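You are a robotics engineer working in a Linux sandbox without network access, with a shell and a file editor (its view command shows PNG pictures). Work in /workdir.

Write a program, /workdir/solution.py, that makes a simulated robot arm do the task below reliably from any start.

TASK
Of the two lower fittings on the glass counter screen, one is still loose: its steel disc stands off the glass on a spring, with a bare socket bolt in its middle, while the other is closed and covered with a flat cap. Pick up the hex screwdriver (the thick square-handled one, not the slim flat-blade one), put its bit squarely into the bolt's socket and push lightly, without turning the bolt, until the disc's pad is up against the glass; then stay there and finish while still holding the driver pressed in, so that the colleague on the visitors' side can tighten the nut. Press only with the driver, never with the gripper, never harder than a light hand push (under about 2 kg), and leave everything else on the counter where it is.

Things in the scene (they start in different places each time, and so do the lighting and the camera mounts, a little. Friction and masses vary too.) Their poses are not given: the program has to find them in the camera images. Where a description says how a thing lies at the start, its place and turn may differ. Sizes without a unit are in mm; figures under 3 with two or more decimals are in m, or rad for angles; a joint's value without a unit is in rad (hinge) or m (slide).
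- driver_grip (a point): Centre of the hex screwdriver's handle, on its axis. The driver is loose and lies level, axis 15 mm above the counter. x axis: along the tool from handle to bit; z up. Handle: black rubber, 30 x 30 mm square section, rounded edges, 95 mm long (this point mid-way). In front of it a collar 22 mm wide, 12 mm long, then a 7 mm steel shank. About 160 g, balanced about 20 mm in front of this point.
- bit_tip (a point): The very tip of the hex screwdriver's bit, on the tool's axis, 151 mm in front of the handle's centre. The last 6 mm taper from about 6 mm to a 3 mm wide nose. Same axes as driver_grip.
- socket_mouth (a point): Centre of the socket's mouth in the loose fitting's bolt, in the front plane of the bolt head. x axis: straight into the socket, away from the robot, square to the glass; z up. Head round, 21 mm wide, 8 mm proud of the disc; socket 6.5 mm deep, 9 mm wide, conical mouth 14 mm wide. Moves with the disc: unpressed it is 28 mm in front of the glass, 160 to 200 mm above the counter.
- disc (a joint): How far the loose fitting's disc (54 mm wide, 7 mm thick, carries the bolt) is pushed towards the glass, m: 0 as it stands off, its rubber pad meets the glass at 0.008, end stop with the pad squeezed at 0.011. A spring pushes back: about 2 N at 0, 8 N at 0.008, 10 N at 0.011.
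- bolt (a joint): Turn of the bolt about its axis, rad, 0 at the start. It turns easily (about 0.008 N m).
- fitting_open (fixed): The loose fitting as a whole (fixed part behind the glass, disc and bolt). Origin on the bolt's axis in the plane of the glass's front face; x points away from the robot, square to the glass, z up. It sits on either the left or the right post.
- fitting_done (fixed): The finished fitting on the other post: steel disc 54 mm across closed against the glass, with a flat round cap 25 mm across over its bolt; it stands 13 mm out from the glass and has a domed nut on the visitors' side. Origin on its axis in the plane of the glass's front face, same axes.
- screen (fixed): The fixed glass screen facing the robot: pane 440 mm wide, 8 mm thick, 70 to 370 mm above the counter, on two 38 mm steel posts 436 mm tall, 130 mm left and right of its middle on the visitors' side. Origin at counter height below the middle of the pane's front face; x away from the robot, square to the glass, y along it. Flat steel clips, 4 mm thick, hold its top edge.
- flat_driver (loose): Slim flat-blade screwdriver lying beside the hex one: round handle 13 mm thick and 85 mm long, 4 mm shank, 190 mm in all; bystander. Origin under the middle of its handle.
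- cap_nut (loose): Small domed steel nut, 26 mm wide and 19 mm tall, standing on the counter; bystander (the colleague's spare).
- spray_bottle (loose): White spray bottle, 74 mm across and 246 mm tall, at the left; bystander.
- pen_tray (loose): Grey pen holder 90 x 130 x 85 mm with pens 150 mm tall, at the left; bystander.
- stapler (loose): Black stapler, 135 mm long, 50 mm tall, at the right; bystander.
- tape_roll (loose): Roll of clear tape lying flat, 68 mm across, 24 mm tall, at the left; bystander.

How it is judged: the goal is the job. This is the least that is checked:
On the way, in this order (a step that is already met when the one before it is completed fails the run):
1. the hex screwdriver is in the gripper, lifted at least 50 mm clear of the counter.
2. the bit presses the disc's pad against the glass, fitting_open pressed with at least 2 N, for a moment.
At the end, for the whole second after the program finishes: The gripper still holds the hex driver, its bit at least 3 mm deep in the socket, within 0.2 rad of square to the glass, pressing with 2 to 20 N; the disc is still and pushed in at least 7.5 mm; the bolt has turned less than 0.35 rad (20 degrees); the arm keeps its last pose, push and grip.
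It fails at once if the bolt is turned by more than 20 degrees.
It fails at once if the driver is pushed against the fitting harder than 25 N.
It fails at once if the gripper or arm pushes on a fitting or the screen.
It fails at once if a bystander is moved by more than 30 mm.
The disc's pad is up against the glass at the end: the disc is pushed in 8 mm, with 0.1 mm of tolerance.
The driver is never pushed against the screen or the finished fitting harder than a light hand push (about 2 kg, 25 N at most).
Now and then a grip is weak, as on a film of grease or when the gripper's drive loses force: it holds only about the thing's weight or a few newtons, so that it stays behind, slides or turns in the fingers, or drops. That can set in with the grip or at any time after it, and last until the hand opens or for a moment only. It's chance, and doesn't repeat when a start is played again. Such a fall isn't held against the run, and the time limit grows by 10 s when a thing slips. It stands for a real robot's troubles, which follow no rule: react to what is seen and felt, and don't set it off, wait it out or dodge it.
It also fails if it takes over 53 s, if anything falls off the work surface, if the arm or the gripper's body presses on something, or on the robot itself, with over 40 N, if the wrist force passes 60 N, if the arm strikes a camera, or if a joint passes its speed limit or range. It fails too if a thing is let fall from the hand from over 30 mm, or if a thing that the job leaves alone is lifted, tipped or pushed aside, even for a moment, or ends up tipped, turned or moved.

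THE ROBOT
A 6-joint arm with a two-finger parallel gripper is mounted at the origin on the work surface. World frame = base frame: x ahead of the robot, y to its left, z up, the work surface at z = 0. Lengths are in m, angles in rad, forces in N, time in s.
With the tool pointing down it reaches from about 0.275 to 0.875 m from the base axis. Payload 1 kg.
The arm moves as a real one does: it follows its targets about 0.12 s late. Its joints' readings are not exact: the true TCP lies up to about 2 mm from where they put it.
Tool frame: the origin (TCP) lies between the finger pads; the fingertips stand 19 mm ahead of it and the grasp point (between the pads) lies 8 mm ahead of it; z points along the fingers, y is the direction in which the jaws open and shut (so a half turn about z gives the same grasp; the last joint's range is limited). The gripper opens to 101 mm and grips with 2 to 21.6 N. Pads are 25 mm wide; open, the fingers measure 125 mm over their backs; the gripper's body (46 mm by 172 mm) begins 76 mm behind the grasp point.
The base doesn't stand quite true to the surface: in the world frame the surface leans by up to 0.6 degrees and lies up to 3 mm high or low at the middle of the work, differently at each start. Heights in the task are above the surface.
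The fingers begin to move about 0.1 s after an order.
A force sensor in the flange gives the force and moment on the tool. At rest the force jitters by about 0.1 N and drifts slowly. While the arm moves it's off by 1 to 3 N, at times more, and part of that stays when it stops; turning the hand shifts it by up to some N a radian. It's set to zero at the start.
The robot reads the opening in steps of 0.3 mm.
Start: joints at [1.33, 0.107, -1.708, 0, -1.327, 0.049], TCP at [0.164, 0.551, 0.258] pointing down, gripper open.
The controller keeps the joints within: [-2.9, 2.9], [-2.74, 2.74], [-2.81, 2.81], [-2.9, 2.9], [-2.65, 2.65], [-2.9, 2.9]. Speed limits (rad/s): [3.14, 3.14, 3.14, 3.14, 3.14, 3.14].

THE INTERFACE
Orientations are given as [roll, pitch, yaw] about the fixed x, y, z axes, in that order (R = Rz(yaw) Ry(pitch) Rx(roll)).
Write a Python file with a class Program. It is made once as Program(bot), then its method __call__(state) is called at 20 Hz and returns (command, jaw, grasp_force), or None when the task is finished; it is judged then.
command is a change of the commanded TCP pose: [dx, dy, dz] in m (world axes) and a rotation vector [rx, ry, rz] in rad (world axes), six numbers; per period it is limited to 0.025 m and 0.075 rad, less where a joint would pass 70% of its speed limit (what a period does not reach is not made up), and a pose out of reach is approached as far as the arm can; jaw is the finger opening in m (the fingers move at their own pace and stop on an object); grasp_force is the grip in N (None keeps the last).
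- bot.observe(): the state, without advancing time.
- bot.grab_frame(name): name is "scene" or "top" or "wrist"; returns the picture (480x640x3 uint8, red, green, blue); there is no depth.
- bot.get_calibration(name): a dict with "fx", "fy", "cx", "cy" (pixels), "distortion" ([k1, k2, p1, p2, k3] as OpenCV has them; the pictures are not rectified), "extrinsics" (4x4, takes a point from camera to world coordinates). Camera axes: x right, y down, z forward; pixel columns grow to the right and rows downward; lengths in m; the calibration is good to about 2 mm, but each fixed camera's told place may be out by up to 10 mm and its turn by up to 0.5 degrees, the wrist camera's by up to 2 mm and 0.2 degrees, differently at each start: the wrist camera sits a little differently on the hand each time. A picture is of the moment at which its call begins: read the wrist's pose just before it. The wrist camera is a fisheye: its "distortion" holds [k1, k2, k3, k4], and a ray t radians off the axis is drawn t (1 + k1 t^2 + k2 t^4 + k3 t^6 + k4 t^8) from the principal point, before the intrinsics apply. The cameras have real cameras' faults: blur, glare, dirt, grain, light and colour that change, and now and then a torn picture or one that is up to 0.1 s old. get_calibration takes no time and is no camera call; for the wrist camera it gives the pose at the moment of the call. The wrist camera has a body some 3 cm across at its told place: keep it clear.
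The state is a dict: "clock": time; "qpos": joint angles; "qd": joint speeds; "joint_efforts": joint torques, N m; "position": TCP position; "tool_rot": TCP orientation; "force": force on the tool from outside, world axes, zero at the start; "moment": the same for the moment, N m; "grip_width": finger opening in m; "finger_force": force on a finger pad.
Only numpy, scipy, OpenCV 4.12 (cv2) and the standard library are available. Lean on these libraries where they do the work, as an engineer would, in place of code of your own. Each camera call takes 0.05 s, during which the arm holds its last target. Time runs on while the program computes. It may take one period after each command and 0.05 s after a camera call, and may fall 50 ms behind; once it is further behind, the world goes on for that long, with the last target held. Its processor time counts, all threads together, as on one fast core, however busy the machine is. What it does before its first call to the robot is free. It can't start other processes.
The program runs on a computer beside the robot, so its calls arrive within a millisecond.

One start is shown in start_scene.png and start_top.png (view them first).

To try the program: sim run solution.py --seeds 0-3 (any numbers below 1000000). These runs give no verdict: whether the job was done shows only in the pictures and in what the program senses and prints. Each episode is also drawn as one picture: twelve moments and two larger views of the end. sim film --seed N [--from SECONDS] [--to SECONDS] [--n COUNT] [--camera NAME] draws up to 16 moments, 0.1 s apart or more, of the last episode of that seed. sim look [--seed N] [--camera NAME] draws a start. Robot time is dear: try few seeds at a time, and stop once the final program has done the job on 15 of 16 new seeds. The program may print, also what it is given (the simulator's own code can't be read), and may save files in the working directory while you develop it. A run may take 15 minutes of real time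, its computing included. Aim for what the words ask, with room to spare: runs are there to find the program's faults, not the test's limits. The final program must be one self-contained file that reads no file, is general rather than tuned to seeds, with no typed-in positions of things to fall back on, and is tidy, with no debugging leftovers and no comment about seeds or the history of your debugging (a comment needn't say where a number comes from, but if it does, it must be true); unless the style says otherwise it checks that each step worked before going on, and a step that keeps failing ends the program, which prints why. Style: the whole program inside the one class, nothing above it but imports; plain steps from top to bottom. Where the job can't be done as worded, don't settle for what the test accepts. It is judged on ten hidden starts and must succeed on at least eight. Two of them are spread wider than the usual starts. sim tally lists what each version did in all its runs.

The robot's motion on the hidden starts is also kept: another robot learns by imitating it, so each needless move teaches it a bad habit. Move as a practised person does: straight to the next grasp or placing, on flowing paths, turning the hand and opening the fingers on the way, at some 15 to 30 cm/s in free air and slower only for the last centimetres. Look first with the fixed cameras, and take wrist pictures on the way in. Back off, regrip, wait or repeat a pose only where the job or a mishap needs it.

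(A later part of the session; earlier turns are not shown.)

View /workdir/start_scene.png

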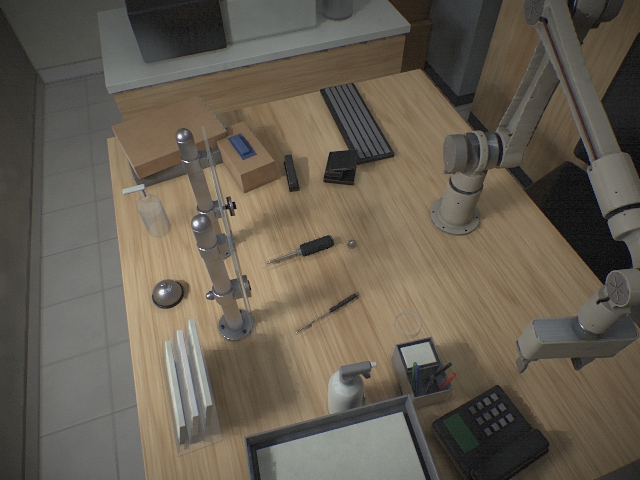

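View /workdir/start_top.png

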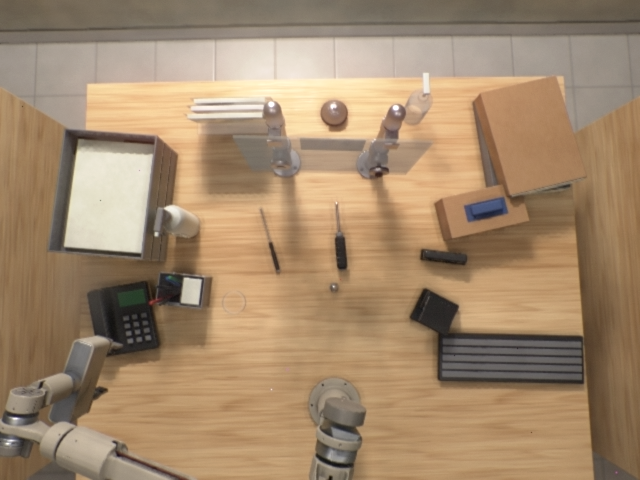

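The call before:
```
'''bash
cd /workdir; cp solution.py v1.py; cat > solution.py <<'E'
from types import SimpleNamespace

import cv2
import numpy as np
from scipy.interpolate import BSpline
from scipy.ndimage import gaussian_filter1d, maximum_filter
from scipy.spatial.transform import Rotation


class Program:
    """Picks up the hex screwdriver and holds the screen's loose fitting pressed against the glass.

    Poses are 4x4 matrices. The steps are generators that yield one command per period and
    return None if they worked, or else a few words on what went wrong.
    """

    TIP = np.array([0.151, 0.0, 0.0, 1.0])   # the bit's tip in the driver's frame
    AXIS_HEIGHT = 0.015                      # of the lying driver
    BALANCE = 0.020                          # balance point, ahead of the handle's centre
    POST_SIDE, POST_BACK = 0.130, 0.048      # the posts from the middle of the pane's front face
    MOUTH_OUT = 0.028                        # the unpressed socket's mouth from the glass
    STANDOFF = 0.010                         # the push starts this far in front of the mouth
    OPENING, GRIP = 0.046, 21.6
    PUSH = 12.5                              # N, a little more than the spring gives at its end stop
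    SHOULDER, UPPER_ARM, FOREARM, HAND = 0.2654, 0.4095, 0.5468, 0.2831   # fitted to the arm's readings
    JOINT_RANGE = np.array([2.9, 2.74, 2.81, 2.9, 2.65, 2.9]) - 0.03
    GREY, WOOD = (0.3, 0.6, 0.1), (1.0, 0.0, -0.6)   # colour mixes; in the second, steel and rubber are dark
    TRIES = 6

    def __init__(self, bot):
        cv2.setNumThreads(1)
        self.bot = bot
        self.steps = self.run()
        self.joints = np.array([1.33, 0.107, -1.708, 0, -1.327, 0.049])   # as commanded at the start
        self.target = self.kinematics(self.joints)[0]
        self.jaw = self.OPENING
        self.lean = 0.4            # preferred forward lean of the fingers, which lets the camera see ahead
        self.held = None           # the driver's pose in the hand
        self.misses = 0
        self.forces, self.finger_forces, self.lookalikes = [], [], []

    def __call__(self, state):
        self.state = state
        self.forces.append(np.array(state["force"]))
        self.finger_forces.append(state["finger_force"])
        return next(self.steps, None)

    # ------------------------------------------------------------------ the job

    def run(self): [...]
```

View /workdir/pics/m.png

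```text
0 [0.658 0.068] -0.20 vote -2.37 [0.4   0.278] 0.15 rel [-0.294  0.155] lean 0.40 ahead 0.020 awk 0.00 0.00 7
1 [0.649 0.076] 0.18 vote 0.34 [ 0.368 -0.353] -1.59 rel [-0.351 -0.373] lean 0.40 ahead 0.020 awk 0.00 0.00 10
2 [ 0.686 -0.029] -0.16 vote 2.59 [0.481 0.112] -0.16 rel [-0.225  0.107] lean 0.40 ahead 0.020 awk 0.00 0.00 8
3 [0.632 0.039] 0.03 vote 1.94 [0.455 0.216] 0.65 rel [-0.173  0.181] lean 0.40 ahead 0.020 awk 0.00 0.00 7
4 [0.662 0.042] -0.12 vote -2.64 [0.418 0.106] -0.06 rel [-0.25   0.033] lean 0.40 ahead 0.020 awk 0.00 0.00 9
5 [ 0.537 -0.029] -0.11 vote 1.85 [0.411 0.186] 0.46 rel [-0.149  0.199] lean 0.40 ahead 0.020 awk 0.00 0.00 8
6 [ 0.666 -0.084] -0.17 vote 2.36 [ 0.443 -0.212] 0.13 rel [-0.197 -0.165] lean 0.40 ahead 0.020 awk 0.00 0.00 9
7 [ 0.672 -0.04 ] -0.12 vote -2.11 [ 0.52  -0.002] 0.42 rel [-0.156  0.019] lean 0.40 ahead 0.020 awk 0.00 0.00 9
8 [0.681 0.032] 0.11 vote -1.44 [0.413 0.181] 0.38 rel [-0.249  0.179] lean 0.40 ahead 0.020 awk 0.00 0.00 9
9 [0.69  0.001] 0.11 vote -2.61 [ 0.531 -0.253] 0.59 rel [-0.187 -0.234] lean 0.40 ahead 0.020 awk 0.00 0.00 12
10 [ 0.639 -0.004] -0.15 vote -2.26 [0.428 0.136] 0.34 rel [-0.229  0.107] lean 0.40 ahead 0.020 awk 0.00 0.00 12
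11 [ 0.687 -0.053] -0.05 vote -1.39 [ 0.422 -0.141] -0.62 rel [-0.26  -0.101] lean 0.40 ahead 0.020 awk 0.00 0.00 11
12 [0.576 0.096] -0.12 vote -2.01 [0.382 0.206] 0.81 rel [-0.207  0.085] lean 0.40 ahead 0.020 awk 0.00 0.00 5
13 [0.617 0.114] -0.10 vote 2.11 [0.456 0.138] 0.62 rel [-0.163  0.007] lean 0.40 ahead 0.020 awk 0.00 0.00 7
14 [ 0.646 -0.056] -0.12 vote 2.90 [0.415 0.149] -0.31 rel [-0.255  0.175] lean 0.40 ahead 0.020 awk 0.00 0.00 9
15 [0.571 0.066] -0.17 vote -2.06 [ 0.477 -0.132] -0.68 rel [-0.058 -0.211] lean 0.35 ahead -0.025 awk 0.38 0.41 9
16 [0.654 0.06 ] -0.07 vote -1.84 [0.367 0.217] 0.91 rel [-0.298  0.135] lean 0.40 ahead 0.020 awk 0.00 0.00 10
17 [ 0.566 -0.036] -0.05 vote -2.49 [ 0.366 -0.195] 0.07 rel [-0.192 -0.169] lean 0.40 ahead 0.020 awk 0.00 0.00 7
18 [0.653 0.1  ] -0.17 vote 1.74 [ 0.463 -0.091] 0.59 rel [-0.154 -0.221] lean 0.40 ahead 0.020 awk 0.00 0.00 10
19 [0.536 0.144] -0.17 vote -3.14 [ 0.459 -0.123] 0.26 rel [-0.03  -0.276] lean 0.35 ahead 0.020 awk 0.29 0.28 8
20 [0.664 0.089] 0.01 vote 2.01 [ 0.51  -0.181] -0.71 rel [-0.156 -0.269] lean 0.40 ahead 0.020 awk 0.00 0.00 11
21 [ 0.649 -0.03 ] -0.17 vote 1.55 [0.417 0.257] 0.62 rel [-0.278  0.242] lean 0.40 ahead 0.020 awk 0.00 0.00 16
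22 [ 0.634 -0.064] 0.08 vote 2.23 [ 0.418 -0.073] -0.36 rel [-0.217  0.007] lean 0.40 ahead 0.020 awk 0.00 0.00 10
23 [ 0.64 -0.02] -0.16 vote 2.18 [ 0.427 -0.073] 0.09 rel [-0.202 -0.086] lean 0.40 ahead 0.020 awk 0.00 0.00 10
24 [0.632 0.032] 0.00 vote -2.76 [ 0.438 -0.071] 0.24 rel [-0.194 -0.103] lean 0.40 ahead 0.020 awk 0.00 0.00 10
25 [ 0.64  -0.046] -0.04 vote 1.45 [ 0.46  -0.061] -0.03 rel [-0.18  -0.021] lean 0.40 ahead 0.020 awk 0.00 0.00 12
26 [0.58  0.033] 0.09 vote -0.74 [0.384 0.244] -0.04 rel [-0.176  0.228] lean 0.40 ahead 0.020 awk 0.00 0.00 8
27 [ 0.584 -0.043] -0.04 vote 2.15 [0.409 0.139] 0.48 rel [-0.182  0.175] lean 0.40 ahead 0.020 awk 0.00 0.00 11
28 [ 0.674 -0.035] -0.19 vote 2.05 [ 0.513 -0.067] 0.91 rel [-0.153 -0.062] lean 0.40 ahead 0.020 awk 0.00 0.00 8
29 [0.639 0.076] -0.09 vote -1.96 [0.44  0.119] 0.05 rel [-0.202  0.026] lean 0.40 ahead 0.020 awk 0.00 0.00 12
30 [0.639 0.02 ] 0.05 vote -2.41 [0.477 0.128] 0.15 rel [-0.157  0.116] lean 0.40 ahead 0.020 awk 0.00 0.00 10
31 [ 0.64  -0.134] -0.01 vote -2.03 [ 0.415 -0.206] -0.29 rel [-0.224 -0.075] lean 0.40 ahead 0.020 awk 0.00 0.00 12
32 [ 0.657 -0.043] -0.09 vote -1.68 [0.344 0.252] 0.05 rel [-0.337  0.266] lean 0.40 ahead 0.020 awk 0.00 0.00 11
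33 [ 0.684 -0.059] -0.10 vote 2.65 [ 0.43 -0.02] -0.47 rel [-0.257  0.014] lean 0.40 ahead 0.020 awk 0.00 0.00 11
34 [0.679 0.03 ] 0.18 vote 2.11 [0.446 0.117] -0.40 rel [-0.215  0.126] lean 0.40 ahead 0.020 awk 0.00 0.00 12
35 [0.54  0.059] -0.12 vote 1.35 [ 0.449 -0.181] -0.35 rel [-0.061 -0.249] lean 0.25 ahead -0.010 awk 0.14 0.12 9
36 [0.626 0.005] -0.05 vote -1.26 [0.426 0.104] -0.09 rel [-0.204  0.089] lean 0.40 ahead 0.020 awk 0.00 0.00 14
37 [0.7   0.008] 0.09 vote 2.26 [0.401 0.195] 0.40 rel [-0.282  0.213] lean 0.40 ahead 0.020 awk 0.00 0.00 14
38 [ 0.624 -0.038] 0.05 vote -1.94 [0.428 0.06 ] -0.17 rel [-0.191  0.107] lean 0.40 ahead 0.020 awk 0.00 0.00 8
39 [ 0.654 -0.026] -0.07 vote -0.81 [ 0.428 -0.084] -0.49 rel [-0.221 -0.074] lean 0.40 ahead 0.020 awk 0.00 0.00 7
40 [ 0.591 -0.038] -0.17 vote 1.95 [0.418 0.247] -0.06 rel [-0.219  0.251] lean 0.40 ahead 0.020 awk 0.00 0.00 8
41 [0.623 0.029] 0.15 vote 1.60 [ 0.431 -0.044] -0.54 rel [-0.2   -0.043] lean 0.40 ahead 0.020 awk 0.00 0.00 9
42 [ 0.636 -0.068] 0.08 vote 1.99 [0.432 0.215] 0.27 rel [-0.183  0.297] lean 0.40 ahead 0.020 awk 0.00 0.00 7
43 [ 0.635 -0.032] 0.13 vote -0.96 [0.48  0.032] -0.22 rel [-0.146  0.083] lean 0.40 ahead 0.020 awk 0.00 0.00 10
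44 [0.555 0.036] 0.18 vote -0.73 [ 0.417 -0.16 ] -0.08 rel [-0.169 -0.168] lean 0.40 ahead 0.020 awk 0.00 0.00 6
45 [0.589 0.068] 0.13 vote -0.97 [ 0.445 -0.195] 0.50 rel [-0.176 -0.243] lean 0.40 ahead 0.020 awk 0.00 0.00 9
46 [ 0.652 -0.059] 0.05 vote 2.46 [ 0.448 -0.075] 0.42 rel [-0.205 -0.006] lean 0.40 ahead 0.020 awk 0.00 0.00 10
47 [0.65  0.138] -0.15 vote 1.75 [0.448 0.05 ] 0.14 rel [-0.187 -0.117] lean 0.40 ahead 0.020 awk 0.00 0.00 11
```

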